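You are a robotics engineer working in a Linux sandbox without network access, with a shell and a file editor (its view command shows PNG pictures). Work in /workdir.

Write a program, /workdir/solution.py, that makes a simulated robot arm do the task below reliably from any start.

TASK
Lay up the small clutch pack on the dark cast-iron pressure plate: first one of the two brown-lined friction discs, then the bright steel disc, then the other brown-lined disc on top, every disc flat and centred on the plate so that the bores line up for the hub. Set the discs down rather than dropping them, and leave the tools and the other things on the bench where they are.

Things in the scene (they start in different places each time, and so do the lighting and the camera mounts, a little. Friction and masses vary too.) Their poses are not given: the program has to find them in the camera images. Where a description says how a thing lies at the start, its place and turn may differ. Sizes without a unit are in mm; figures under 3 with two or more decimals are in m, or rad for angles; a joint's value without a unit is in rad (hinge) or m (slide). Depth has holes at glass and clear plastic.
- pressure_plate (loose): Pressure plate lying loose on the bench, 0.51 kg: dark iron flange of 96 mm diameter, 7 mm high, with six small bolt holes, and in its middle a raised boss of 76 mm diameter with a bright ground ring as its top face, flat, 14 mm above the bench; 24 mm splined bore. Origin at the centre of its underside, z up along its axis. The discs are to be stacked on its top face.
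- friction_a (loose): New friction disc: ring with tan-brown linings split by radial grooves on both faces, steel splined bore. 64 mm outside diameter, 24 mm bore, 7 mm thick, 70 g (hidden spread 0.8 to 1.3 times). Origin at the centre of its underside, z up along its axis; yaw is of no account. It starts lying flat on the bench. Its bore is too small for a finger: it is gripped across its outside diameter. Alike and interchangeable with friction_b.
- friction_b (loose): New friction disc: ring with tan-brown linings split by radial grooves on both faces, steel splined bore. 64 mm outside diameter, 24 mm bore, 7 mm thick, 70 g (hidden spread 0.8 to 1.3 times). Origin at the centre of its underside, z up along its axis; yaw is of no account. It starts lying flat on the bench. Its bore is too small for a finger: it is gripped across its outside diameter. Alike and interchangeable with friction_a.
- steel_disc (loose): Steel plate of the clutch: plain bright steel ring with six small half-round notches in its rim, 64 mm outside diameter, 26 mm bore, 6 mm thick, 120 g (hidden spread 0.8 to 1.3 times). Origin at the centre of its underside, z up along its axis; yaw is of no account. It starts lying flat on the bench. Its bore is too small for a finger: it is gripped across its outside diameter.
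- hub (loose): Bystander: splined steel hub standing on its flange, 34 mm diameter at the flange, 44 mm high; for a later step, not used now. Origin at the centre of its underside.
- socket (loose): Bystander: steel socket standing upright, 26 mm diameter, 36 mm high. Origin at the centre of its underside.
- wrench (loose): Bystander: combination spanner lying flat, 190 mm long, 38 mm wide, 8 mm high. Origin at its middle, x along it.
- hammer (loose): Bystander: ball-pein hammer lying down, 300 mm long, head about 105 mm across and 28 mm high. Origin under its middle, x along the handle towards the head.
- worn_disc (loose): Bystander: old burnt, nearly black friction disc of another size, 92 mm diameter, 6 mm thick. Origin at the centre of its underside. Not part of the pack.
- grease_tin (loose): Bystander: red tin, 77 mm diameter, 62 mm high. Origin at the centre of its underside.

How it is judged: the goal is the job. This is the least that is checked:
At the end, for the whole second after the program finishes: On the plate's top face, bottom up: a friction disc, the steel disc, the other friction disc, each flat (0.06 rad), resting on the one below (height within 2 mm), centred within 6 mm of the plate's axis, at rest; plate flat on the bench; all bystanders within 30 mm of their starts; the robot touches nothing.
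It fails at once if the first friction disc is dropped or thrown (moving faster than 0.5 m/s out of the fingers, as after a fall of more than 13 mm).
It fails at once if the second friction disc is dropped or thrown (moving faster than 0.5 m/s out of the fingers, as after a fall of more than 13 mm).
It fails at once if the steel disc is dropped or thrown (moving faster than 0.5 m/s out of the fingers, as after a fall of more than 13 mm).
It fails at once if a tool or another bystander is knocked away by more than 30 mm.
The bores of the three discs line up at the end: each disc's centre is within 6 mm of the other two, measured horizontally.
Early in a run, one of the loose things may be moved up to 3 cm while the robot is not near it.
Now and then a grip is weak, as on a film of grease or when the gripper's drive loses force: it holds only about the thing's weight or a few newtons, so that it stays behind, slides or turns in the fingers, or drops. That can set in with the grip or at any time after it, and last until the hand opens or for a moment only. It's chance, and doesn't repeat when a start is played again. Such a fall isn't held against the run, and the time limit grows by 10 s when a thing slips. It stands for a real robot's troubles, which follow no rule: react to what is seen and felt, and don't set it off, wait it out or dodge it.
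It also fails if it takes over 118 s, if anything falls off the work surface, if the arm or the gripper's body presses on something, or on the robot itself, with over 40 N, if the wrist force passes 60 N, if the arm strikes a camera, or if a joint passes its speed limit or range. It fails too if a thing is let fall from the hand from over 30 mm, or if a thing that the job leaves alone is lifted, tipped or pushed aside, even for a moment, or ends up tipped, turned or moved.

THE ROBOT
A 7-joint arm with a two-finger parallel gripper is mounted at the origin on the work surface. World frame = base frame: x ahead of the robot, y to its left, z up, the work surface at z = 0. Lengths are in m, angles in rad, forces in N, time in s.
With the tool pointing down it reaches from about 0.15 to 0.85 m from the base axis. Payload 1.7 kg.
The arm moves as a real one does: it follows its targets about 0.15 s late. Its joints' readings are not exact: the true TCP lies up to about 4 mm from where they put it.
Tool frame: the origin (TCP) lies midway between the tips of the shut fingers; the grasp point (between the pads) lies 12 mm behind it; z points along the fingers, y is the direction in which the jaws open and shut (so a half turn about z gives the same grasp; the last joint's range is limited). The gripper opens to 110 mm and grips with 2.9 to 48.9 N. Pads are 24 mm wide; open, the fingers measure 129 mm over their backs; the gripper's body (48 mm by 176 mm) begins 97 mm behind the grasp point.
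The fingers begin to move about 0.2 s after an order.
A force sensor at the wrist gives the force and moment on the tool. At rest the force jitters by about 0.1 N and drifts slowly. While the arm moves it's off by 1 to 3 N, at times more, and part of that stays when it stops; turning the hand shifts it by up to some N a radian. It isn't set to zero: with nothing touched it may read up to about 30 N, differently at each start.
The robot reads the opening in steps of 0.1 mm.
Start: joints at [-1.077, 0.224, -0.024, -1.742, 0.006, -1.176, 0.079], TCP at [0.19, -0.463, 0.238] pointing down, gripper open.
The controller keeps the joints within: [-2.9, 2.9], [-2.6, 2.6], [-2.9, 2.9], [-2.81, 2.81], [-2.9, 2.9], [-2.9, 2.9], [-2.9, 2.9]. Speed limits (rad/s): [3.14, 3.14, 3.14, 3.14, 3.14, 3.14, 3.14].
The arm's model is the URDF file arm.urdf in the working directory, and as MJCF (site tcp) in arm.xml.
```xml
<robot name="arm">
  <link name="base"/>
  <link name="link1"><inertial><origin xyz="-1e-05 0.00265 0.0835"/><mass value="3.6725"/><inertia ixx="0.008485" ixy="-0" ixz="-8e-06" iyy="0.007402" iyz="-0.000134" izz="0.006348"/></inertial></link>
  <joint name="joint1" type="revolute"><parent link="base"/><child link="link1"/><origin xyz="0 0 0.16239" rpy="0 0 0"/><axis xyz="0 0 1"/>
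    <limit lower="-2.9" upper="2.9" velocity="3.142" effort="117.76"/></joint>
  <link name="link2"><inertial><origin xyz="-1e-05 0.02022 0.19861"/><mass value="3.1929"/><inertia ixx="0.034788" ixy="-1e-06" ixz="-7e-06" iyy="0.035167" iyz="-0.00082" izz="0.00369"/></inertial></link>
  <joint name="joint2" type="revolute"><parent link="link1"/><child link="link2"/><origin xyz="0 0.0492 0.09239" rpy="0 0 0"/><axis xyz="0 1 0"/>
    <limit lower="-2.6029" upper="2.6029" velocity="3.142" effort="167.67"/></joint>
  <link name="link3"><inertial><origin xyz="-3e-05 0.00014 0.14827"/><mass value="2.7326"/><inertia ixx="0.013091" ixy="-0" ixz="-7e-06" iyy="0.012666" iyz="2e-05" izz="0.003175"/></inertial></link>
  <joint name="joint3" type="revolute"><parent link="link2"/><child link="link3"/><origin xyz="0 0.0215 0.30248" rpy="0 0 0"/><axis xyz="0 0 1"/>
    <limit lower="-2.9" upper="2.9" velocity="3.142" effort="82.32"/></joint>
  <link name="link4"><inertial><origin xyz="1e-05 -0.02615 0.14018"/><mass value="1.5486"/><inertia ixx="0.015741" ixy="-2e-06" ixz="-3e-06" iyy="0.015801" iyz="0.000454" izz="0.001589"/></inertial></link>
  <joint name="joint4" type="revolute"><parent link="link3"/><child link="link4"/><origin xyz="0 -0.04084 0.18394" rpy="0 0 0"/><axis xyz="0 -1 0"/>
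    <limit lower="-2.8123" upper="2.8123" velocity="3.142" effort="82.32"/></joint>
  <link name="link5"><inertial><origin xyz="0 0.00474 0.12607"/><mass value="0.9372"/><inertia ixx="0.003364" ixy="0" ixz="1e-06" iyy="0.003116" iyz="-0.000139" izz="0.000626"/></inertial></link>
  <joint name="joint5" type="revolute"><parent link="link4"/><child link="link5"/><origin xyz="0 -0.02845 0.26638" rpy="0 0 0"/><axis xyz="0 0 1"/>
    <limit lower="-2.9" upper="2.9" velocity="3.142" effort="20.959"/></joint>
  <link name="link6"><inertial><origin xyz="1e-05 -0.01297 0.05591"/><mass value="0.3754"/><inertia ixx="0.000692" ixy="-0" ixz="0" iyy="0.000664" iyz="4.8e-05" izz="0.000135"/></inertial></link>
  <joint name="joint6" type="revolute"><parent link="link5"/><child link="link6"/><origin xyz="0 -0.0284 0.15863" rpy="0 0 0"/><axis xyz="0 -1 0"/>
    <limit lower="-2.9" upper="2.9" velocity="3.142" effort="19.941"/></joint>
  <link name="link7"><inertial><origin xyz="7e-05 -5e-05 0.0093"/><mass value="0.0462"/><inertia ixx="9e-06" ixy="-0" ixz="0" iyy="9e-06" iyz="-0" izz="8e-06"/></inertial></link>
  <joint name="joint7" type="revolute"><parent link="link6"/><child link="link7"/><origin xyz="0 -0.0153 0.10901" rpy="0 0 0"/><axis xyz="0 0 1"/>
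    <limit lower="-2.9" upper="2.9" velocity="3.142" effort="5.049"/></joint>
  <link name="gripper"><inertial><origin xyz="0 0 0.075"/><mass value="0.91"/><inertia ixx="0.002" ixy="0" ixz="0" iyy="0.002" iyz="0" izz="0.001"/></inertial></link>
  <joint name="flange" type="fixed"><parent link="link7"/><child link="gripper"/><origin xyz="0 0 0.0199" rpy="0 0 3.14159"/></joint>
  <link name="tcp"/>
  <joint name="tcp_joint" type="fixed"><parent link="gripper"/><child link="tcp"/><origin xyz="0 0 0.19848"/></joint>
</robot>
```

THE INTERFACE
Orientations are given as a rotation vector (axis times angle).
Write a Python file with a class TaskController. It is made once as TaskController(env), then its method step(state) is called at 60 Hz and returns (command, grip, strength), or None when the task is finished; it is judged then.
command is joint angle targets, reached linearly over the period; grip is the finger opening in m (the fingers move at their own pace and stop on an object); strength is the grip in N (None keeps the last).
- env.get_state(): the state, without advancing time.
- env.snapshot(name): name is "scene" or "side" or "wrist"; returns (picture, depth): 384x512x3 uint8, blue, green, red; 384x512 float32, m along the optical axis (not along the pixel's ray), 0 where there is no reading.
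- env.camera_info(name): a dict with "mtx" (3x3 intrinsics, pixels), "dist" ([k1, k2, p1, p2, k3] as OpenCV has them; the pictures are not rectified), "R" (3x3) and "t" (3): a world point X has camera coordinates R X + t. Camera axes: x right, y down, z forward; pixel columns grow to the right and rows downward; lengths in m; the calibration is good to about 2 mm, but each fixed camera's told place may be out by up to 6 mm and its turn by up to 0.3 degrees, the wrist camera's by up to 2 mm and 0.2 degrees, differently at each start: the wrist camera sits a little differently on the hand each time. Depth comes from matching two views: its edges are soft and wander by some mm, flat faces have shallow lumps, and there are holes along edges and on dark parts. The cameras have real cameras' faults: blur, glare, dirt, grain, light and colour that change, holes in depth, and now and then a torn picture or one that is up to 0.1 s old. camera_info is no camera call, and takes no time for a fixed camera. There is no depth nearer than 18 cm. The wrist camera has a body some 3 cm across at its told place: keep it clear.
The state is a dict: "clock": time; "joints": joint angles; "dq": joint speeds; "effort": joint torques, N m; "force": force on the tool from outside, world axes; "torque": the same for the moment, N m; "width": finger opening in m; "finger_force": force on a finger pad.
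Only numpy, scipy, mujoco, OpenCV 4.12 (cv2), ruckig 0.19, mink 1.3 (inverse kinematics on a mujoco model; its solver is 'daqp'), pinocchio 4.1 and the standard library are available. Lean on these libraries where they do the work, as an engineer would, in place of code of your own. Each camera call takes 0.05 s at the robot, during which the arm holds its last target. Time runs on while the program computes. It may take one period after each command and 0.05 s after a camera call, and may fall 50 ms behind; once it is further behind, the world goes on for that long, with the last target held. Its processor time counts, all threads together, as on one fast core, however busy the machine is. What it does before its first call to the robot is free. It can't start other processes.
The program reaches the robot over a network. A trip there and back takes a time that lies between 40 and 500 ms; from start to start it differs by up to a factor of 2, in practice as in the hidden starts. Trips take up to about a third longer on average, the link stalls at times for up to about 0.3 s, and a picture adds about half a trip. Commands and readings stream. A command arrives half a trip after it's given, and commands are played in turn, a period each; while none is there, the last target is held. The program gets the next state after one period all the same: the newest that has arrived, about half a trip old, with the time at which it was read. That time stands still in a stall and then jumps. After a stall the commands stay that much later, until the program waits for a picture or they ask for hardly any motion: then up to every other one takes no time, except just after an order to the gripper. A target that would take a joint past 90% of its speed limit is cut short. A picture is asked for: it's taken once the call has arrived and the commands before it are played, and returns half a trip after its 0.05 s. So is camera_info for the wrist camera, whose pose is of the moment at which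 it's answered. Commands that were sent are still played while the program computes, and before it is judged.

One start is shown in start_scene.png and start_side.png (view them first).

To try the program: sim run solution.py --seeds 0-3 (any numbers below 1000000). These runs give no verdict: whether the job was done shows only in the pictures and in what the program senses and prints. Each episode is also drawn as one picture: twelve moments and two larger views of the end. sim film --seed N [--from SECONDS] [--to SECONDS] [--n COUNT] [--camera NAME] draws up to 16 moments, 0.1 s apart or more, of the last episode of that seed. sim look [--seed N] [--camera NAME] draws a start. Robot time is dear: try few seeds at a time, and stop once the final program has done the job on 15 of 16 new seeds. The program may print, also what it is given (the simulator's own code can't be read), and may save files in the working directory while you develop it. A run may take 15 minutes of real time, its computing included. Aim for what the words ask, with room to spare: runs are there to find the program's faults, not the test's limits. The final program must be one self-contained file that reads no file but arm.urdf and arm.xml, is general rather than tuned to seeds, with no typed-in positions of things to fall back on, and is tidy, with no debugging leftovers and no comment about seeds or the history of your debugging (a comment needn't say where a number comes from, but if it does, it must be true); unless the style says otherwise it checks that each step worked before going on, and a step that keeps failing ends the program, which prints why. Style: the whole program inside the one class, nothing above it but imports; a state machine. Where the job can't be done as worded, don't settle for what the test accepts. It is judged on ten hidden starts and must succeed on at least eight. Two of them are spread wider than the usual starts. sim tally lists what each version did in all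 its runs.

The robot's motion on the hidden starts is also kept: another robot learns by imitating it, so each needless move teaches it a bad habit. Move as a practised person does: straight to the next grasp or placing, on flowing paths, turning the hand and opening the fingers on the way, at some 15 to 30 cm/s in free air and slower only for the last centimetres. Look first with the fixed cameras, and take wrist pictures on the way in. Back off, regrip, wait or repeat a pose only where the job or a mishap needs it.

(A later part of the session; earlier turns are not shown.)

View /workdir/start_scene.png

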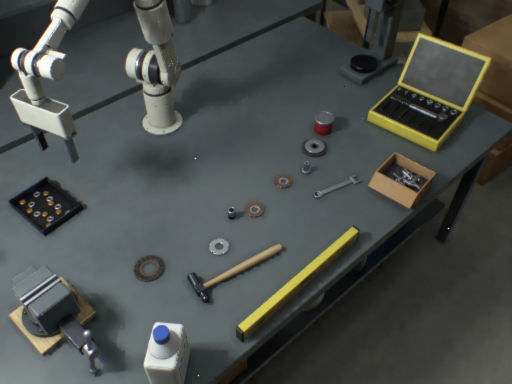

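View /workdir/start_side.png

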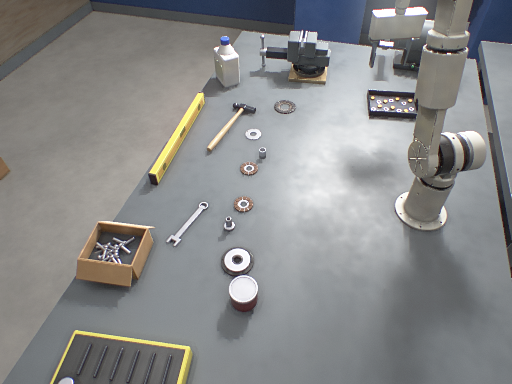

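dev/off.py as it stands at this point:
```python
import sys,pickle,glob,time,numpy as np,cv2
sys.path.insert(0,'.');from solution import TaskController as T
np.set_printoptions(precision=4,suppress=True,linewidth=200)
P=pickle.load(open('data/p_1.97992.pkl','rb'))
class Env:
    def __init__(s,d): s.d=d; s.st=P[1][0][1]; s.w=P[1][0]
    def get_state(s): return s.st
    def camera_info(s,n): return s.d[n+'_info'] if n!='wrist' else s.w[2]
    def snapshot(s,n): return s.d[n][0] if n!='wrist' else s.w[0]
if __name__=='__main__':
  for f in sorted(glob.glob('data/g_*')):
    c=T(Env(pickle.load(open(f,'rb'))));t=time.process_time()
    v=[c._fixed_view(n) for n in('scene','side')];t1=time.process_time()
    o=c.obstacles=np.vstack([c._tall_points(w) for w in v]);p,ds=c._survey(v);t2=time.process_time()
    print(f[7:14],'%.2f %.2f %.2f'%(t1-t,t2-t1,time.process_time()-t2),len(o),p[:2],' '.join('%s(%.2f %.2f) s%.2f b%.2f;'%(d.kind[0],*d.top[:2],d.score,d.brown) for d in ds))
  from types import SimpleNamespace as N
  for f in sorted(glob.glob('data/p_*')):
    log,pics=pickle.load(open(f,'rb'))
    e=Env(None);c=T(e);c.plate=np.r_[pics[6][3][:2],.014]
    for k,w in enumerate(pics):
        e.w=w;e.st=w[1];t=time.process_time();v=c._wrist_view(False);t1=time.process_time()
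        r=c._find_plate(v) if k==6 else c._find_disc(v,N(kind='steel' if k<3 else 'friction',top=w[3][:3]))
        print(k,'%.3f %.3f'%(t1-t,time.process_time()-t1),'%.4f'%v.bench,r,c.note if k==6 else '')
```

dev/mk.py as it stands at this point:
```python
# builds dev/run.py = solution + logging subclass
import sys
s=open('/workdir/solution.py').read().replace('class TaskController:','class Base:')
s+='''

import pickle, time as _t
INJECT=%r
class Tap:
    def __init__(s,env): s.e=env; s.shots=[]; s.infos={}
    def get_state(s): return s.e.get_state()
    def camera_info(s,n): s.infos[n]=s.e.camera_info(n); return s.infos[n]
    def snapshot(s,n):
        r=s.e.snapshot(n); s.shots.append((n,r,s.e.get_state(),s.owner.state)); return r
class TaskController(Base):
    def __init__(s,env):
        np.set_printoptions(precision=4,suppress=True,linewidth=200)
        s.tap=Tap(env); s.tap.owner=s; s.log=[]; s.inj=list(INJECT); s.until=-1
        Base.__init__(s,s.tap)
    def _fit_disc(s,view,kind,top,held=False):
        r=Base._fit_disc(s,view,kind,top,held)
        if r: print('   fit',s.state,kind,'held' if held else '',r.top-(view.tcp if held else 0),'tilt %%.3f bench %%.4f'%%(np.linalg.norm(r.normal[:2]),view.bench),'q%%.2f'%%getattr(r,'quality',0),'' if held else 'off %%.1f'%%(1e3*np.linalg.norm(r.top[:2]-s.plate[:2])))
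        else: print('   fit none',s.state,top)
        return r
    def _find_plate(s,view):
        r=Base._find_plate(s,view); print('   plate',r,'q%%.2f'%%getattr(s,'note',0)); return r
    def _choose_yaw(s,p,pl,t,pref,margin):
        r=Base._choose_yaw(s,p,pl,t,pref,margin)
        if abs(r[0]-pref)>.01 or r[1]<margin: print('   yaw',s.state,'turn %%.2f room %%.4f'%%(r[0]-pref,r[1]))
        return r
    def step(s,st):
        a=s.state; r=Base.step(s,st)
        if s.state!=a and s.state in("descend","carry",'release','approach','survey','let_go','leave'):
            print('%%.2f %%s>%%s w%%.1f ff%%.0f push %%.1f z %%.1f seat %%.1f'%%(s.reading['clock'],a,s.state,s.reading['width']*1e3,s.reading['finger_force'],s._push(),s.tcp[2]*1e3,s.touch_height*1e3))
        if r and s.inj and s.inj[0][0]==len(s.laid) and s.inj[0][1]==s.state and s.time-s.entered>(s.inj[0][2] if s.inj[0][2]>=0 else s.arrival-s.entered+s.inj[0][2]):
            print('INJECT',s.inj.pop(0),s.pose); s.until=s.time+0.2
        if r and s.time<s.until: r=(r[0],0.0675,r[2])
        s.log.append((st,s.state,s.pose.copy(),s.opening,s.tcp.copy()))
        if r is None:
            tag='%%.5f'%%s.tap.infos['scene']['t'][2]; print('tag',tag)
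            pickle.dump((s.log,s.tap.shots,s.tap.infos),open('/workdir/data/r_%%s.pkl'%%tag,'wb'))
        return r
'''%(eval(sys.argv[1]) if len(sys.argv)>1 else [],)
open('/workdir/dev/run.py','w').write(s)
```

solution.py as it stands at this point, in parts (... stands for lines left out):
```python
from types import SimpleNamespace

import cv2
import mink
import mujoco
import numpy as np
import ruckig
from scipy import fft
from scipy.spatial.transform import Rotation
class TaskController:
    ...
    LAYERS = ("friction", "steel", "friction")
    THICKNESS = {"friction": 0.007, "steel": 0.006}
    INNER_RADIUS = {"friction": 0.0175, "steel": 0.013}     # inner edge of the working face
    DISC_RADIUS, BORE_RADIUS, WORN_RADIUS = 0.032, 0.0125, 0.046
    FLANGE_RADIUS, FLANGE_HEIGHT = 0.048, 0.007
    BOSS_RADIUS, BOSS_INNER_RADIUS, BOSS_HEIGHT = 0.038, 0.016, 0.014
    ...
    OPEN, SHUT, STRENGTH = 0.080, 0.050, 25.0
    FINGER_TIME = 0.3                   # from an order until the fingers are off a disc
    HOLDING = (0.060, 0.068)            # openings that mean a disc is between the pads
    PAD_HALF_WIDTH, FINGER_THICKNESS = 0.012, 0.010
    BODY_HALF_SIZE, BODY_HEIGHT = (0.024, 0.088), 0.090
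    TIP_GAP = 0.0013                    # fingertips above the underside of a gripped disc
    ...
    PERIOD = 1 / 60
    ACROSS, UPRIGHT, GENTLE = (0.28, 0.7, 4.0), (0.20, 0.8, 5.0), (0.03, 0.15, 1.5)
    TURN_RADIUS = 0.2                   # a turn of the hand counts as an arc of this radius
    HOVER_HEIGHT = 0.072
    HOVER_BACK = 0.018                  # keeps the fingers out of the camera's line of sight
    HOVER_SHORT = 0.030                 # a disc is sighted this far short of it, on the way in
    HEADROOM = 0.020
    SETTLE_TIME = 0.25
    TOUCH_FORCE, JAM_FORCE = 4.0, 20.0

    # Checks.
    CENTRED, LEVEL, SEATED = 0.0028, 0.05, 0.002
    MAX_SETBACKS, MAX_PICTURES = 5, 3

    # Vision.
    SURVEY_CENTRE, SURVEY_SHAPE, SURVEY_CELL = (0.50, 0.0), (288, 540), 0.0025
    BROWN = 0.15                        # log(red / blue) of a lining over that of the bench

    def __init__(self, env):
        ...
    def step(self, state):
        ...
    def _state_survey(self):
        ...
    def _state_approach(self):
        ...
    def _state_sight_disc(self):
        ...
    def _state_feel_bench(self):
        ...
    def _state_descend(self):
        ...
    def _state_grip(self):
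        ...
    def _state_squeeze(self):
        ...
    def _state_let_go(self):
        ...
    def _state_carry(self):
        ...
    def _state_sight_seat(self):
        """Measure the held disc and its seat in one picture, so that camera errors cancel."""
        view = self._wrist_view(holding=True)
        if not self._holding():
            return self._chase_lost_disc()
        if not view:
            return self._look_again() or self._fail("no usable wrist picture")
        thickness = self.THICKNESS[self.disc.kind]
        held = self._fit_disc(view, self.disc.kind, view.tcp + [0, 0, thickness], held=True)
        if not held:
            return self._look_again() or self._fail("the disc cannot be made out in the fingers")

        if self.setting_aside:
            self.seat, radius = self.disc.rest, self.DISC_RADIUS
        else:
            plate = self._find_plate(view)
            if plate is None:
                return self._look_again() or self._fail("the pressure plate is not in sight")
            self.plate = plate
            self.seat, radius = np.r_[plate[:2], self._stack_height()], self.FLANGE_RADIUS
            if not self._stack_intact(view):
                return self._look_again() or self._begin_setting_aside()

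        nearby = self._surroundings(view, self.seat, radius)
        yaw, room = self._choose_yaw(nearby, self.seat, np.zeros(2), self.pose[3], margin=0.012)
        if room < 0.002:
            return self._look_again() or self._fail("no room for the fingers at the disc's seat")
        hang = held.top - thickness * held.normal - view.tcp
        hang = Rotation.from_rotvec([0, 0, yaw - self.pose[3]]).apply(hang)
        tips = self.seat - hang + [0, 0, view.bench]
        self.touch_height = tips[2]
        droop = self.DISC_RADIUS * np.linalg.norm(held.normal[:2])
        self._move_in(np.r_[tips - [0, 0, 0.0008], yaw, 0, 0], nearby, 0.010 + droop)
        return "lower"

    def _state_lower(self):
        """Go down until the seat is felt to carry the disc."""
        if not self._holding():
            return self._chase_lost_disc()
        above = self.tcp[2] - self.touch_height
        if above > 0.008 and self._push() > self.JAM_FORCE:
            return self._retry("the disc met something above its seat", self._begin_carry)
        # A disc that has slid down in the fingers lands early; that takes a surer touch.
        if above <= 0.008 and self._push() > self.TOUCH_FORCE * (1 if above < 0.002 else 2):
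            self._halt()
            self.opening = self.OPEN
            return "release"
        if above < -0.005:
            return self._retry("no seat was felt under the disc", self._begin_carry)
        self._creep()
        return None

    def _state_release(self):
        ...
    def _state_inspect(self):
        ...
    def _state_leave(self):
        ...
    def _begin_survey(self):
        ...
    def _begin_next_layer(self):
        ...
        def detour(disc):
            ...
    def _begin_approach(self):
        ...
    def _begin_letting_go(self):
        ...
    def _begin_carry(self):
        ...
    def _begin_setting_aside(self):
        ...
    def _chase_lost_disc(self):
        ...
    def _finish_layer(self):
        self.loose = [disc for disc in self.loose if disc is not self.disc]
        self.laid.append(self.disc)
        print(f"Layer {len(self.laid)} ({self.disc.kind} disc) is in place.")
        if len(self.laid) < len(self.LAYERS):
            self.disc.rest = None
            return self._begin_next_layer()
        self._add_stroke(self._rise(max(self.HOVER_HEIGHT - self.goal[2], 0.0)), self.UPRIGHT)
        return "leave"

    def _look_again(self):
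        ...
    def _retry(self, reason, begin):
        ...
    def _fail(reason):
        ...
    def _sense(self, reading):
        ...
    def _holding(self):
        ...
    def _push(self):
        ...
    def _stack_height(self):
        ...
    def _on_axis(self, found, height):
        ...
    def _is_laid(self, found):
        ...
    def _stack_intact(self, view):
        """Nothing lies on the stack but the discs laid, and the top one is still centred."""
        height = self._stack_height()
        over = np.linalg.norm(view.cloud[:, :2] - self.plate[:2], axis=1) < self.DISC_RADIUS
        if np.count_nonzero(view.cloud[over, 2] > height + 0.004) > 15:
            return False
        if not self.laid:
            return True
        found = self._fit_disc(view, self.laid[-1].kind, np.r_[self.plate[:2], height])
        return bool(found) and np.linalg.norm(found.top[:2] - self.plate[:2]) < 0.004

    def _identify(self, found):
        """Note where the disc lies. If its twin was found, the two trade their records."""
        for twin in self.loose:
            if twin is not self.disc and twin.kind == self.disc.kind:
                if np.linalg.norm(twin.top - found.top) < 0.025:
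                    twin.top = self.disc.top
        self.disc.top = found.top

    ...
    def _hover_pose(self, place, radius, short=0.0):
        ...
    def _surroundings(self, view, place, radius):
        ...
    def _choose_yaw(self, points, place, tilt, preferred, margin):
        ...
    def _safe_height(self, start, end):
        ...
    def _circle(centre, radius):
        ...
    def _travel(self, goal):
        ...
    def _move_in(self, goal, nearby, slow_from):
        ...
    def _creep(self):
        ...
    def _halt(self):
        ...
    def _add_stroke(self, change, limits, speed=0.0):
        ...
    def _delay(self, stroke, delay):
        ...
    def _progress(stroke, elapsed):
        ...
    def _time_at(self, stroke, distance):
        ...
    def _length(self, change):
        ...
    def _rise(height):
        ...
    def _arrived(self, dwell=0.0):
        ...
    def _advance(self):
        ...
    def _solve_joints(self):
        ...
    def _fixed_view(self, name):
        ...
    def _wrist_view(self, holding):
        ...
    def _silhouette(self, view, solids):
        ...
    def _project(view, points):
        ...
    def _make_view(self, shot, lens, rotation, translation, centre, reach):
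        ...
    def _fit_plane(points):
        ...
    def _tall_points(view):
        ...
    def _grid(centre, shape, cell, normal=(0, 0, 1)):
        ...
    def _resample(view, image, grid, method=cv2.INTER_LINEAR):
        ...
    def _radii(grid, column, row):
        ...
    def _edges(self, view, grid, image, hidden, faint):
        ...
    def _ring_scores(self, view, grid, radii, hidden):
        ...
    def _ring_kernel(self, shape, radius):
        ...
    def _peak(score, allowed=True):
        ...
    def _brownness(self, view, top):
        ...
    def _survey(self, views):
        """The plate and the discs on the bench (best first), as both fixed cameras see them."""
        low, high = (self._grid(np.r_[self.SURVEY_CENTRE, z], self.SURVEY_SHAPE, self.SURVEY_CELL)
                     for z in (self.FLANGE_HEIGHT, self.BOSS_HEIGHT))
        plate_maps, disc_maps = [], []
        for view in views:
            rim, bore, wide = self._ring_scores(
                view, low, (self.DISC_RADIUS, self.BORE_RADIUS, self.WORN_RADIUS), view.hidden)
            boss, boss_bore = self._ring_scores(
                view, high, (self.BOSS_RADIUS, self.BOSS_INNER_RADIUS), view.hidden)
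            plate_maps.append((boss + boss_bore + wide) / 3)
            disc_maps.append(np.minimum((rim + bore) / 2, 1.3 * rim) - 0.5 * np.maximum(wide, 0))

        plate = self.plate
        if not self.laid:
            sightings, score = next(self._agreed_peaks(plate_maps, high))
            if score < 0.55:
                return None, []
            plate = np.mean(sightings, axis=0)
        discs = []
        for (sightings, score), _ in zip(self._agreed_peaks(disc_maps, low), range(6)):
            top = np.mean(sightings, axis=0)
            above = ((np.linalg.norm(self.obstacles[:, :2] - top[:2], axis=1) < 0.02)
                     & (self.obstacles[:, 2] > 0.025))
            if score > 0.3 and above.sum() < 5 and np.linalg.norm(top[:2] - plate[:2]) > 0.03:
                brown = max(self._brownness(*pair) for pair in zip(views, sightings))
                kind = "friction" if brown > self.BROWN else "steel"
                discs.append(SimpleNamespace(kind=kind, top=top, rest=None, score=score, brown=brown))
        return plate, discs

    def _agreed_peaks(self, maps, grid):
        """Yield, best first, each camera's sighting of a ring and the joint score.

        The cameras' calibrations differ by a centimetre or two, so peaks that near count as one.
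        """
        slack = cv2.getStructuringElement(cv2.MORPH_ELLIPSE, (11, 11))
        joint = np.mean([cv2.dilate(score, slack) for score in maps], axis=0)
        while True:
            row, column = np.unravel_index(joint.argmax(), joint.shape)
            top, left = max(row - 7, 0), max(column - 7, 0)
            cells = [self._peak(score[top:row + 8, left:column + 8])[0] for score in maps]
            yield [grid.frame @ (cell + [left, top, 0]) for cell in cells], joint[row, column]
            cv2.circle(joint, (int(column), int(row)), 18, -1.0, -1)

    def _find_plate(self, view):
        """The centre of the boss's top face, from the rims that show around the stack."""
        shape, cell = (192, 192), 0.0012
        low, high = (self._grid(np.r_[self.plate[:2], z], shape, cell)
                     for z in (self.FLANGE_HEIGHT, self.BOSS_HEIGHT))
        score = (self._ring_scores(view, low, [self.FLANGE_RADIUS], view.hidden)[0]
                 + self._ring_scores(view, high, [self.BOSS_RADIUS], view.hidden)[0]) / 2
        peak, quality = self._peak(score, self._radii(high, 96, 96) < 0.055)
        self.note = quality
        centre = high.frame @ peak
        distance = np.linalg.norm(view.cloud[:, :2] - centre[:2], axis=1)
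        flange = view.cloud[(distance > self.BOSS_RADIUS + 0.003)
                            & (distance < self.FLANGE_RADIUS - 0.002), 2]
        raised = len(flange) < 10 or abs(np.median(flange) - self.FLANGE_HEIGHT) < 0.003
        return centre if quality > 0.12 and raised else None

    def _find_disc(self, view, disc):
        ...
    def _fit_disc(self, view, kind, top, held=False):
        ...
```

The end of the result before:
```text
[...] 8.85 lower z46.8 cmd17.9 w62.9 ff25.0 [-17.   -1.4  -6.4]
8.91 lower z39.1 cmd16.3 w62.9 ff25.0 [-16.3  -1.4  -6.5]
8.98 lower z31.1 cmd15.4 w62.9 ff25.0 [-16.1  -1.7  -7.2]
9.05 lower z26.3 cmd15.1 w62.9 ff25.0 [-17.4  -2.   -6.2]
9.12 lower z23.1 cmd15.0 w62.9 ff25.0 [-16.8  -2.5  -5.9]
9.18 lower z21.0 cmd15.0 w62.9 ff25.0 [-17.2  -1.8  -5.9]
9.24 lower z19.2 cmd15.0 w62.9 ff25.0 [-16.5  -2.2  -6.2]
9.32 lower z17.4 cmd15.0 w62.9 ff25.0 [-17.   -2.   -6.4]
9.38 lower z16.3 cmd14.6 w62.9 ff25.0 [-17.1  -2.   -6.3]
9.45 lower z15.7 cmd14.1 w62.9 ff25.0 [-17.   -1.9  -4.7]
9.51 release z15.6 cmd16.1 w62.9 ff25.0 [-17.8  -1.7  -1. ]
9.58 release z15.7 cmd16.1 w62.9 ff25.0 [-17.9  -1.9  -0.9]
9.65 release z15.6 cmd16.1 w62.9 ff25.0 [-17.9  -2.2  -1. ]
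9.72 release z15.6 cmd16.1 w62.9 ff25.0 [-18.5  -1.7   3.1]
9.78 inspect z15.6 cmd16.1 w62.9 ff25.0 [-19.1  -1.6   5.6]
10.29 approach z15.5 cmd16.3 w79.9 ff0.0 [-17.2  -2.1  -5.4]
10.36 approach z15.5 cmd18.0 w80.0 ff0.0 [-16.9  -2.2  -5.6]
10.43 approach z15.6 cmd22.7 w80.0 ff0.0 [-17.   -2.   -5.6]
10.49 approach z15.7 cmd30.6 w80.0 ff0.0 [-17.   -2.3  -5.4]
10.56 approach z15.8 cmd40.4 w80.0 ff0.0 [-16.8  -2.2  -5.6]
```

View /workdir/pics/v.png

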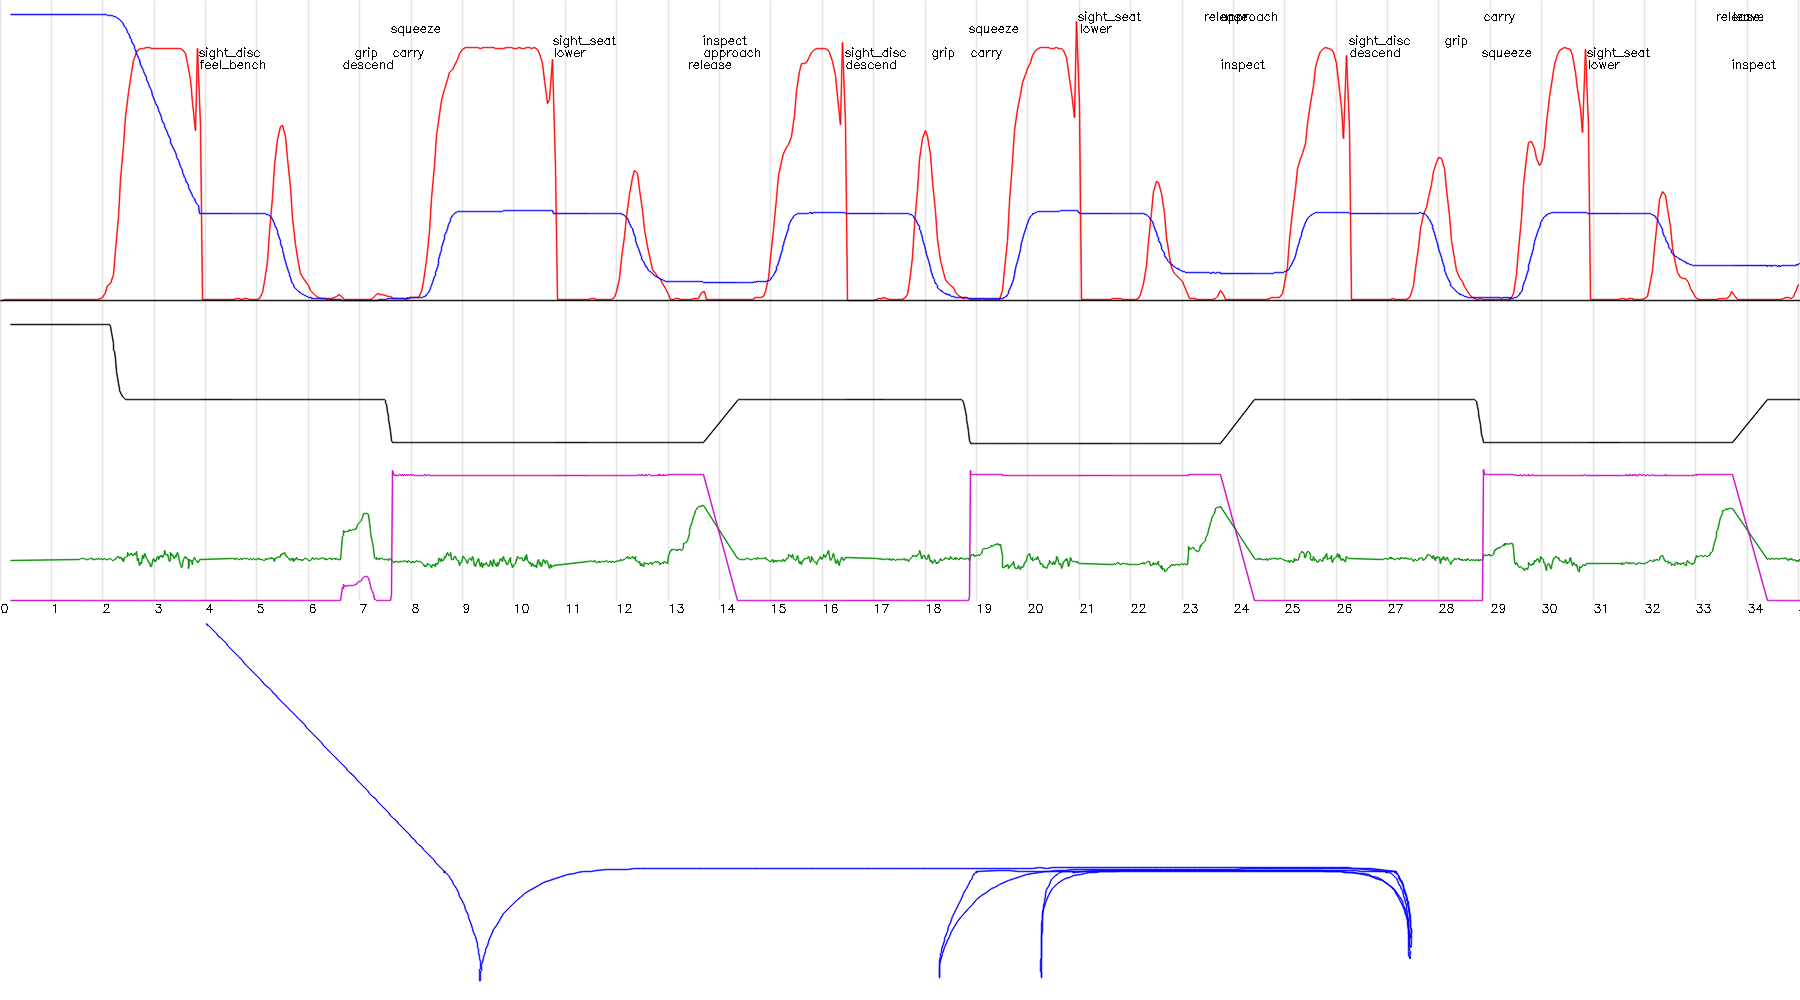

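```bash
cd /workdir; python3 - <<'E'
s=open('solution.py').read()
def rep(a,b,n=1):
    global s
    assert s.count(a)==n,(a,s.count(a)); s=s.replace(a,b)
rep('''        # A disc that has slid down in the fingers lands early; that takes a surer touch.
        if above <= 0.008 and self._push() > self.TOUCH_FORCE * (1 if above < 0.002 else 2):
''','''        # A disc that has slid down in the fingers lands early; that takes a surer touch.
        sure = np.interp(above, [0.0003, 0.002], [self.TOUCH_FORCE / 2, 2 * self.TOUCH_FORCE])
        if above <= 0.008 and self._push() > sure:
''')
rep("SETTLE_TIME = 0.25","SETTLE_TIME = 0.2")
rep("MAX_PICTURES = 5, 3","MAX_PICTURES = 7, 3")
rep("            self.disc.rest = None\n","")
rep('''            if plate is None:
                return self._look_again() or self._fail("the pressure plate is not in sight")
            self.plate = plate
''','''            ahead = self.hand_axes[:, 0]
            if plate is None:
                if self._look_again():
                    return self.state
                plate = self.plate - 0.03 * ahead
            self.plate = plate
            if (plate - view.tcp) @ ahead < -0.008:
                return self._retry("the plate is hidden behind the held disc", self._begin_carry)
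''')
a=s.index('        over = np.linalg.norm(view.cloud');b=s.index('    def _identify')
s=s[:a]+'''        distance = np.linalg.norm(view.cloud[:, :2] - self.plate[:2], axis=1)
        face = view.cloud[(distance > 0.018) & (distance < 0.028), 2]
        if len(face) > 10 and np.mean(np.abs(face - height) < 0.003) < 0.8:
            return False
        found = self.laid and self._fit_disc(view, self.laid[-1].kind, np.r_[self.plate[:2], height])
        return not found or np.linalg.norm(found.top[:2] - self.plate[:2]) < 0.004

'''+s[b:]
a=s.index('        plate = self.plate\n        if not self.laid');b=s.index('    def _find_plate')
s=s[:a]+'''        plate = self.plate
        if not self.laid:
            sightings, weights, score = next(self._agreed_peaks(plate_maps, high))
            if score < 0.55:
                return None, []
            plate = weights @ sightings
            self.note = [round(float(p[2]), 2) for p, _ in zip(self._agreed_peaks(plate_maps, high), range(2))]
        discs = []
        for sightings, weights, score in islice(self._agreed_peaks(disc_maps, low), 8):
            top = weights @ sightings
            above = ((np.linalg.norm(self.obstacles[:, :2] - top[:2], axis=1) < 0.02)
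                     & (self.obstacles[:, 2] > 0.025))
            if score > 0.3 and above.sum() < 5 and np.linalg.norm(top[:2] - plate[:2]) > 0.03:
                brown = weights @ [self._brownness(*pair) for pair in zip(views, sightings)]
                kind = "friction" if brown > self.BROWN else "steel"
                discs.append(SimpleNamespace(kind=kind, top=top, rest=None, score=score, brown=brown))
        return plate, discs

    def _agreed_peaks(self, maps, grid):
        """Yield, best first, each camera's sighting of a ring, their weights and a joint score.

        The cameras' calibrations differ by a centimetre or two, so peaks that near count as one.
        A ring that only one camera can see still counts, for less.
        """
        slack = cv2.getStructuringElement(cv2.MORPH_ELLIPSE, (11, 11))
        spread = np.array([cv2.dilate(score, slack) for score in maps])
        joint = np.maximum(spread.mean(axis=0), 0.7 * spread.max(axis=0))
        while True:
            row, column = np.unravel_index(joint.argmax(), joint.shape)
            top, left = max(row - 7, 0), max(column - 7, 0)
            peaks = [self._peak(score[top:row + 8, left:column + 8]) for score in maps]
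            sightings = np.array([grid.frame @ (cell + [left, top, 0]) for cell, _ in peaks])
            weights = np.array([max(score, 0.01) ** 2 for _, score in peaks], float)
            yield sightings, weights / weights.sum(), joint[row, column]
            cv2.circle(joint, (int(column), int(row)), 18, -1.0, -1)

'''+s[b:]
rep("from types import","from itertools import islice\nfrom types import")
open('solution.py','w').write(s)

s=open('dev/off.py').read()
rep("len(o),p[:2],","c.note,p[:2],")
open('dev/off.py','w').write(s)
s=open('dev/mk.py').read()
rep("INJECT=%r","INJECT=%r\nHOOK=%r")
rep("else [],)","else [],sys.argv[2:])")
rep("    def _find_plate(s,view):\n        r=Base._find_plate(s,view);","""    def _survey(s,views):
        p,d=Base._survey(s,views)
        if 'platefar' in HOOK and s.plate is None: p[:2]*=1+0.04/np.linalg.norm(p[:2])
        return p,d
    def _find_disc(s,view,disc):
        if 'blind' in HOOK and len(s.laid)==2 and getattr(s,'nb',0)<3: s.nb=getattr(s,'nb',0)+1; return None
        return Base._find_disc(s,view,disc)
    def _move_in(s,goal,nb,sl):
        if s.state=='sight_seat' and 'off%%d'%%len(s.laid) in HOOK: HOOK.remove('off%%d'%%len(s.laid)); goal=goal+[0.004,0.005,0,0,0,0]
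        Base._move_in(s,goal,nb,sl)
    def _is_laid(s,f):
        if s.state=='inspect' and 'lax' in HOOK: HOOK.remove('lax'); return True
        return Base._is_laid(s,f)
    def _find_plate(s,view):
        r=Base._find_plate(s,view);""")
rep("s.pose.copy(),s.opening,s.tcp.copy()))","s.pose.copy(),s.opening,s.tcp.copy()));s.log[-1]=(s.reading,)+s.log[-1][1:]")
open('dev/mk.py','w').write(s)
E
OMP_NUM_THREADS=1 python3 dev/off.py | cut -c1-200 | head -24
python3 dev/mk.py "[]" platefar off0 lax blind; sim run dev/run.py --seeds 7
python3 dev/mk.py "[(0,'lower',0.25),(2,'lower',0.4)]" off1; sim run dev/run.py --seeds 8-9
```

```text
1.93143 0.03 0.23 0.00 [0.84, 0.65] [ 0.5731 -0.1128] s(0.54 -0.25) s0.72 b0.05; f(0.57 0.27) s0.63 b0.40; f(0.55 0.12) s0.61 b0.41;
1.93627 0.02 0.23 0.00 [0.85, 0.64] [0.5496 0.2285] s(0.49 -0.25) s0.76 b0.04; f(0.46 -0.07) s0.65 b0.45; f(0.63 -0.14) s0.58 b0.46; s(0.76 -0.39) s0.35 b0.01;
1.94057 0.02 0.20 0.00 [0.83, 0.66] [ 0.6507 -0.0864] f(0.54 0.08) s0.62 b0.42; f(0.45 -0.22) s0.59 b0.42; s(0.59 0.40) s0.56 b0.07;
1.94301 0.01 0.12 0.00 [0.86, 0.65] [0.5772 0.1455] s(0.58 -0.34) s0.78 b0.05; f(0.54 0.28) s0.61 b0.25; f(0.45 -0.09) s0.57 b0.38;
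1.94325 0.01 0.12 0.00 [0.84, 0.64] [ 0.4797 -0.0314] s(0.61 0.19) s0.79 b0.04; f(0.50 -0.34) s0.59 b0.29; f(0.72 0.00) s0.59 b0.36;
1.94358 0.01 0.13 0.00 [0.82, 0.65] [0.5287 0.2578] s(0.70 0.04) s0.71 b0.05; f(0.50 0.02) s0.58 b0.48; f(0.49 -0.13) s0.52 b0.48;
1.94444 0.01 0.15 0.00 [0.7, 0.51] [ 0.4296 -0.0086] s(0.54 0.24) s0.61 b-0.02; f(0.56 -0.02) s0.48 b0.27; f(0.47 -0.33) s0.37 b0.39;
1.95282 0.01 0.13 0.00 [0.71, 0.44] [ 0.4536 -0.0132] s(0.40 -0.30) s0.57 b0.06; f(0.68 0.03) s0.51 b0.29; f(0.53 0.29) s0.51 b0.26;
1.95303 0.01 0.13 0.00 [0.84, 0.64] [ 0.4387 -0.0577] s(0.66 -0.10) s0.68 b-0.02; f(0.50 0.16) s0.60 b0.33; f(0.38 -0.28) s0.57 b0.39; s(0.71 -0.39) s0.34 b-0.01;
1.95356 0.01 0.12 0.00 [0.83, 0.64] [ 0.6717 -0.0343] s(0.55 0.07) s0.79 b0.04; f(0.50 0.39) s0.69 b0.33; f(0.52 -0.41) s0.51 b0.34;
1.95828 0.01 0.17 0.00 [0.72, 0.65] [0.4    0.3277] s(0.65 0.06) s0.63 b0.06; f(0.51 0.07) s0.61 b0.44; f(0.47 -0.29) s0.54 b0.46; s(0.79 -0.41) s0.31 b0.00;
1.95873 0.02 0.17 0.00 [0.84, 0.62] [0.5431 0.0203] s(0.67 -0.13) s0.78 b0.08; f(0.59 0.23) s0.58 b0.27; f(0.51 -0.17) s0.53 b0.22; s(0.72 -0.42) s0.31 b-0.01;
1.96053 0.02 0.17 0.00 [0.82, 0.65] [0.4517 0.0869] s(0.47 0.33) s0.60 b0.07; f(0.61 0.04) s0.59 b0.44; f(0.63 -0.31) s0.52 b0.48;
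1.96081 0.02 0.18 0.00 [0.62, 0.46] [ 0.5767 -0.2847] f(0.55 0.03) s0.49 b0.37; f(0.61 -0.08) s0.48 b0.35; s(0.45 0.36) s0.47 b0.04;
1.96113 0.02 0.18 0.00 [0.84, 0.67] [0.4118 0.2592] s(0.62 0.08) s0.78 b0.02; f(0.49 -0.08) s0.59 b0.41; f(0.56 -0.24) s0.58 b0.40; s(0.76 -0.39) s0.38 b-0.01;
1.96186 0.02 0.18 0.00 [0.86, 0.67] [0.6049 0.0268] s(0.50 -0.07) s0.77 b0.05; f(0.46 -0.35) s0.55 b0.36; f(0.45 0.19) s0.51 b0.41; s(0.71 -0.40) s0.37 b-0.00;
1.96241 0.02 0.17 0.00 [0.8, 0.61] [ 0.6833 -0.0245] s(0.49 0.27) s0.79 b-0.00; f(0.51 -0.03) s0.59 b0.23; f(0.50 -0.26) s0.52 b0.25;
1.97340 0.02 0.19 0.00 [0.83, 0.65] [ 0.4462 -0.0942] s(0.70 0.03) s0.76 b0.05; f(0.43 0.40) s0.58 b0.34; f(0.57 -0.29) s0.57 b0.40;
1.97452 0.02 0.18 0.00 [0.87, 0.67] [0.5991 0.0246] s(0.53 -0.17) s0.76 b0.02; f(0.44 -0.03) s0.57 b0.43; f(0.45 0.28) s0.52 b0.45;
1.97509 0.02 0.19 0.00 [0.81, 0.6] [0.5713 0.3358] s(0.65 0.02) s0.79 b0.05; f(0.55 0.09) s0.59 b0.40; f(0.57 -0.28) s0.51 b0.28;
1.97671 0.02 0.19 0.00 [0.79, 0.51] [ 0.5738 -0.0417] s(0.57 0.23) s0.71 b-0.01; f(0.63 0.09) s0.54 b0.34; f(0.39 -0.30) s0.53 b0.47;
1.97985 0.02 0.20 0.00 [0.82, 0.63] [0.4278 0.0517] f(0.56 0.05) s0.61 b0.39; s(0.52 -0.25) s0.59 b-0.01; f(0.55 0.33) s0.59 b0.34;
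1.97992 0.02 0.20 0.00 [0.82, 0.52] [0.4213 0.1437] f(0.45 0.34) s0.67 b0.33; s(0.67 0.08) s0.64 b0.02; f(0.59 -0.21) s0.56 b0.40;
1.98343 0.02 0.16 0.00 [0.7, 0.49] [ 0.4656 -0.0529] s(0.69 0.03) s0.59 b0.03; f(0.46 -0.25) s0.48 b0.30; f(0.44 0.33) s0.46 b0.40;
seed 7: ran (76.96 s, 0.26 s of it while the program computed)
  peaks (forces smoothed over 0.04 s; joint_speed as a share of its limit): {'wrist_N': 17.06, 'joint_speed': 0.21}
  printed:
    0.20 survey>approach w110.3 ff0 push 1.7 z 237.9 seat 0.0
       fit sight_disc friction  [ 0.4582 -0.2186  0.0067] tilt 0.001 bench 0.0008 q0.48 off 264.4
    6.51 feel_bench>descend w80.0 ff2 push 4.9 z -0.2 seat 0.8
    7.49 squeeze>carry w63.0 ff26 push -0.4 z 1.5 seat 0.8
       fit sight_seat friction held [0.0013 0.0011 0.0061] tilt 0.006 bench 0.0005 q0.49 
       plate None q0.10
       fit sight_seat friction held [0.0012 0.0011 0.0061] tilt 0.003 bench 0.0010 q0.48 
       plate None q0.10
       fit sight_seat friction held [0.0012 0.001  0.0061] tilt 0.006 bench 0.0009 q0.50 
       plate None q0.09
    Trying again: the plate is hidden behind the held disc.
    11.37 sight_seat>carry w62.9 ff25 push -0.9 z 72.0 seat 0.8
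       fit sight_seat friction held [0.0013 0.0011 0.0061] tilt 0.001 bench 0.0006 q0.48 
       plate [ 0.6511 -0.0867  0.014 ] q0.32
    14.46 lower>release w62.9 ff25 push 2.9 z 15.4 seat 15.4
       plate [ 0.6512 -0.0865  0.014 ] q0.44
       fit inspect friction  [ 0.6549 -0.0816  0.0208] tilt 0.004 bench 0.0006 q0.37 off 6.1
    Layer 1 (friction disc) is in place.
    15.48 inspect>approach w80.0 ff0 push 0.7 z 15.1 seat 15.4
       fit sight_disc steel  [0.6141 0.4112 0.0061] tilt 0.003 bench 0.0008 q0.55 off 499.1
    18.69 sight_disc>descend w80.0 ff0 push 0.0 z 72.0 seat 15.4
    20.54 squeeze>carry w62.9 ff26 push 0.9 z 1.5 seat 15.4
       fit sight_seat steel held [0.0001 0.0016 0.0051] tilt 0.001 bench 0.0008 q0.35 
       plate [ 0.6514 -0.0868  0.014 ] q0.37
       fit sight_seat friction  [ 0.6553 -0.082   0.0207] tilt 0.006 bench 0.0008 q0.42 off 6.2
       fit sight_seat steel held [0.0001 0.0015 0.0051] tilt 0.003 bench 0.0009 q0.38 
       plate [ 0.6512 -0.0867  0.014 ] q0.37
       fit sight_seat friction  [ 0.6551 -0.0819  0.0205] tilt 0.019 bench 0.0009 q0.43 off 6.3
       fit sight_seat steel held [0.0001 0.0015 0.0051] tilt 0.002 bench 0.0009 q0.35 
       plate [ 0.6511 -0.0865  0.014 ] q0.37
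       fit sight_seat friction  [ 0.6551 -0.0817  0.0208] tilt 0.001 bench 0.0009 q0.43 off 6.3
    Trying again: the top disc of the stack has shifted.
    25.25 sight_seat>carry w62.7 ff25 push -1.8 z 72.0 seat 15.4
       fit sight_seat steel held [-0.0005  0.0006  0.0051] tilt 0.002 bench 0.0009 q0.39 
    30.31 lower>release w62.7 ff25 push 2.4 z 1.6 seat 1.8
       yaw inspect turn 0.00 room 0.0000
    31.32 inspect>approach w80.0 ff0 push 1.2 z 1.2 seat 1.8
       fit sight_disc friction  [ 0.655  -0.0816  0.0207] tilt 0.006 bench 0.0007 q0.40 off 6.3
    34.58 sight_disc>descend w80.0 ff0 push 0.0 z 72.0 seat 1.8
    36.35 squeeze>carry w63.0 ff26 push 0.8 z 15.1 seat 1.8
       fit sight_seat friction held [0.0002 0.0012 0.0064] tilt 0.005 bench 0.0009 q0.47 
       plate [ 0.6511 -0.0869  0.014 ] q0.38
    39.51 lower>release w62.9 ff25 push 2.1 z 15.2 seat 15.4
       plate [ 0.6513 -0.0867  0.014 ] q0.44
       fit inspect friction  [ 0.6509 -0.0868  0.0208] tilt 0.004 bench 0.0007 q0.38 off 0.5
    Layer 1 (friction disc) is in place.
    40.51 inspect>approach w80.0 ff0 push 1.6 z 14.9 seat 15.4
       fit sight_disc steel  [0.6141 0.4119 0.0061] tilt 0.003 bench 0.0008 q0.57 off 500.0
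    43.80 sight_disc>descend w80.0 ff0 push 0.0 z 72.2 seat 15.4
    45.62 squeeze>carry w62.9 ff26 push 0.8 z 1.4 seat 15.4
    Trying again: the disc slipped from the fingers.
    46.37 carry>approach w57.8 ff0 push -0.1 z 5.9 seat 15.4
       fit sight_disc steel  [0.6125 0.4123 0.0061] tilt 0.002 bench 0.0010 q0.56 off 500.5
    48.10 sight_disc>descend w80.0 ff0 push 0.0 z 72.1 seat 15.4
    49.92 squeeze>carry w62.7 ff25 push 0.7 z 1.7 seat 15.4
       fit sight_seat steel held [0.0002 0.0014 0.005 ] tilt 0.001 bench 0.0008 q0.38 
       plate [ 0.6513 -0.0874  0.014 ] q0.37
       fit sight_seat friction  [ 0.6512 -0.0877  0.0205] tilt 0.018 bench 0.0008 q0.45 off 0.3
    54.77 lower>release w62.7 ff25 push 2.3 z 22.7 seat 22.8
       plate [ 0.6511 -0.0867  0.014 ] q0.36
       fit inspect steel  [ 0.6515 -0.0876  0.027 ] tilt 0.001 bench 0.0006 q0.35 off 0.9
    Layer 2 (steel disc) is in place.
    55.77 inspect>approach w80.0 ff0 push 1.5 z 22.4 seat 22.8
    Trying again: the disc is not in sight.
    59.38 sight_disc>survey w80.0 ff0 push 1.6 z 72.0 seat 22.8
    62.23 survey>approach w80.0 ff0 push 0.7 z 219.7 seat 22.8
       fit sight_disc friction  [0.5388 0.0803 0.0067] tilt 0.003 bench 0.0009 q0.48 off 201.3
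    67.36 sight_disc>descend w80.0 ff0 push 0.0 z 72.2 seat 22.8
    69.37 squeeze>carry w62.9 ff25 push 0.6 z 1.4 seat 22.8
       fit sight_seat friction held [0.0001 0.0011 0.0062] tilt 0.003 bench 0.0009 q0.47 
       plate [ 0.6515 -0.0867  0.014 ] q0.38
       fit sight_seat steel  [ 0.6518 -0.0874  0.0269] tilt 0.010 bench 0.0009 q0.28 off 0.7
    73.60 lower>release w62.9 ff25 push 2.1 z 28.5 seat 28.7
       plate [ 0.6512 -0.0867  0.014 ] q0.33
       fit inspect friction  [ 0.6519 -0.087   0.0338] tilt 0.004 bench 0.0007 q0.34 off 0.8
    Layer 3 (friction disc) is in place.
    74.58 inspect>leave w80.0 ff0 push 0.7 z 28.1 seat 28.7
    The clutch pack is laid up.
    tag 1.94057
seed 7 drawn, picture: /workdir/pics/film_45_7.png
1 run
seed 8: ran (41.8 s, 0.42 s of it while the program computed)
  peaks (forces smoothed over 0.04 s; joint_speed as a share of its limit): {'wrist_N': 43.59, 'joint_speed': 0.2}
  printed:
       yaw survey turn 0.30 room 0.0209
    0.17 survey>approach w110.3 ff0 push 13.3 z 237.9 seat 0.0
       fit sight_disc friction  [ 0.581  -0.2289  0.0068] tilt 0.003 bench 0.0007 q0.48 off 517.0
       yaw sight_disc turn 0.00 room 0.0116
    6.60 feel_bench>descend w80.0 ff2 push 4.0 z -0.2 seat 0.7
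    7.50 squeeze>carry w63.0 ff26 push -0.6 z 1.3 seat 0.7
       fit sight_seat friction held [-0.0003  0.0017  0.0059] tilt 0.006 bench 0.0003 q0.45 
       plate [0.4091 0.2644 0.014 ] q0.35
    INJECT (0, 'lower', 0.25) [0.4022 0.2557 0.0599 0.5627 0.     0.    ]
    Trying again: the disc slipped from the fingers.
       yaw lower turn 0.00 room 0.0000
    11.99 lower>approach w57.5 ff0 push 0.3 z 23.5 seat 15.4
       fit sight_disc friction  [0.4101 0.263  0.0207] tilt 0.004 bench 0.0005 q0.46 off 1.7
    Layer 1 (friction disc) is in place.
       yaw sight_disc turn 0.00 room 0.0184
    13.42 sight_disc>approach w80.0 ff0 push 0.3 z 71.5 seat 15.4
       fit sight_disc steel  [0.624  0.0859 0.006 ] tilt 0.001 bench 0.0005 q0.58 off 279.3
    15.66 sight_disc>descend w80.0 ff0 push 0.0 z 72.2 seat 15.4
    17.59 squeeze>carry w62.9 ff26 push 0.9 z 1.2 seat 15.4
       fit sight_seat steel held [-0.0011  0.0007  0.0052] tilt 0.003 bench 0.0004 q0.42 
       plate [0.4087 0.2641 0.014 ] q0.34
       fit sight_seat friction  [0.4102 0.2632 0.0209] tilt 0.008 bench 0.0004 q0.43 off 1.7
    21.63 lower>release w62.8 ff25 push 4.8 z 22.2 seat 22.2
       plate [0.4087 0.2635 0.014 ] q0.36
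       fit inspect steel  [0.4131 0.2698 0.027 ] tilt 0.003 bench 0.0004 q0.38 off 7.7
       plate [0.4088 0.2636 0.014 ] q0.37
       fit inspect steel  [0.4132 0.2699 0.0271] tilt 0.003 bench 0.0005 q0.36 off 7.6
       plate [0.4088 0.2637 0.014 ] q0.38
       fit inspect steel  [0.4131 0.2699 0.027 ] tilt 0.003 bench 0.0005 q0.38 off 7.5
    Trying again: the disc is badly laid.
       yaw inspect turn 0.00 room 0.0000
    23.57 inspect>approach w80.0 ff0 push 1.2 z 22.6 seat 22.2
       fit sight_disc steel  [0.4129 0.27   0.0271] tilt 0.004 bench 0.0003 q0.43 off 7.5
    25.03 sight_disc>descend w80.0 ff0 push 0.0 z 71.8 seat 22.2
    26.68 squeeze>carry w62.8 ff25 push 1.2 z 22.1 seat 22.2
       fit sight_seat steel held [-0.0009  0.0009  0.0053] tilt 0.007 bench 0.0004 q0.42 
       plate [0.4087 0.2639 0.014 ] q0.35
       fit sight_seat friction  [0.4103 0.2632 0.0208] tilt 0.002 bench 0.0004 q0.44 off 1.8
    29.52 lower>release w62.8 ff25 push 4.9 z 22.1 seat 22.1
       plate [0.4086 0.2637 0.014 ] q0.35
       fit inspect steel  [0.4092 0.2643 0.0271] tilt 0.002 bench 0.0004 q0.37 off 0.8
    Layer 2 (steel disc) is in place.
    30.38 inspect>approach w79.9 ff0 push 1.2 z 22.0 seat 22.1
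       fit sight_disc friction  [ 0.491  -0.0753  0.0068] tilt 0.007 bench 0.0002 q0.44 off 349.0
    32.97 sight_disc>descend w80.0 ff0 push 0.0 z 72.1 seat 22.1
    34.67 squeeze>carry w63.2 ff26 push 1.0 z 0.9 seat 22.1
       fit sight_seat friction held [-0.0006  0.0014  0.0063] tilt 0.006 bench 0.0003 q0.45 
       plate [0.4089 0.2644 0.014 ] q0.34
       fit sight_seat steel  [0.4091 0.265  0.027 ] tilt 0.005 bench 0.0003 q0.28 off 0.6
    INJECT (2, 'lower', 0.4) [0.4087 0.2626 0.0439 0.5732 0.     0.    ]
    38.55 lower>release w62.7 ff25 push 16.8 z 30.2 seat 28.1
       plate [0.4088 0.264  0.014 ] q0.28
       fit inspect friction  [0.4087 0.2642 0.0338] tilt 0.001 bench 0.0004 q0.33 off 0.2
    Layer 3 (friction disc) is in place.
    39.40 inspect>leave w79.9 ff0 push 0.7 z 30.3 seat 28.1
    The clutch pack is laid up.
    tag 1.96113
seed 9: stopped at 9.35 s: the force at the wrist passed 60 N (9.35 s, 0.23 s of it while the program computed)
  peaks (forces smoothed over 0.04 s; joint_speed as a share of its limit): {'wrist_N': 60.32, 'joint_speed': 0.21}
  printed:
    0.12 survey>approach w110.3 ff0 push -11.8 z 237.9 seat 0.0
       fit sight_disc friction  [ 0.3837 -0.2817  0.0068] tilt 0.003 bench 0.0011 q0.44 off 230.6
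    5.09 feel_bench>descend w80.0 ff4 push 7.8 z -0.2 seat 1.1
    5.92 squeeze>carry w62.9 ff25 push -0.6 z 1.6 seat 1.1
       fit sight_seat friction held [ 0.0015 -0.0005  0.0063] tilt 0.003 bench 0.0007 q0.48 
       plate [ 0.4299 -0.0392  0.014 ] q0.29
    INJECT (0, 'lower', 0.25) [ 0.4253 -0.0469  0.0578 -0.1311  0.      0.    ]
    Trying again: the disc slipped from the fingers.
       yaw lower turn 0.00 room 0.0000
    9.08 lower>approach w58.7 ff0 push 0.7 z 22.1 seat 15.4
seed 8 drawn, picture: /workdir/pics/film_47_8.png
seed 9 drawn, picture: /workdir/pics/film_47_9.png
2 run
```

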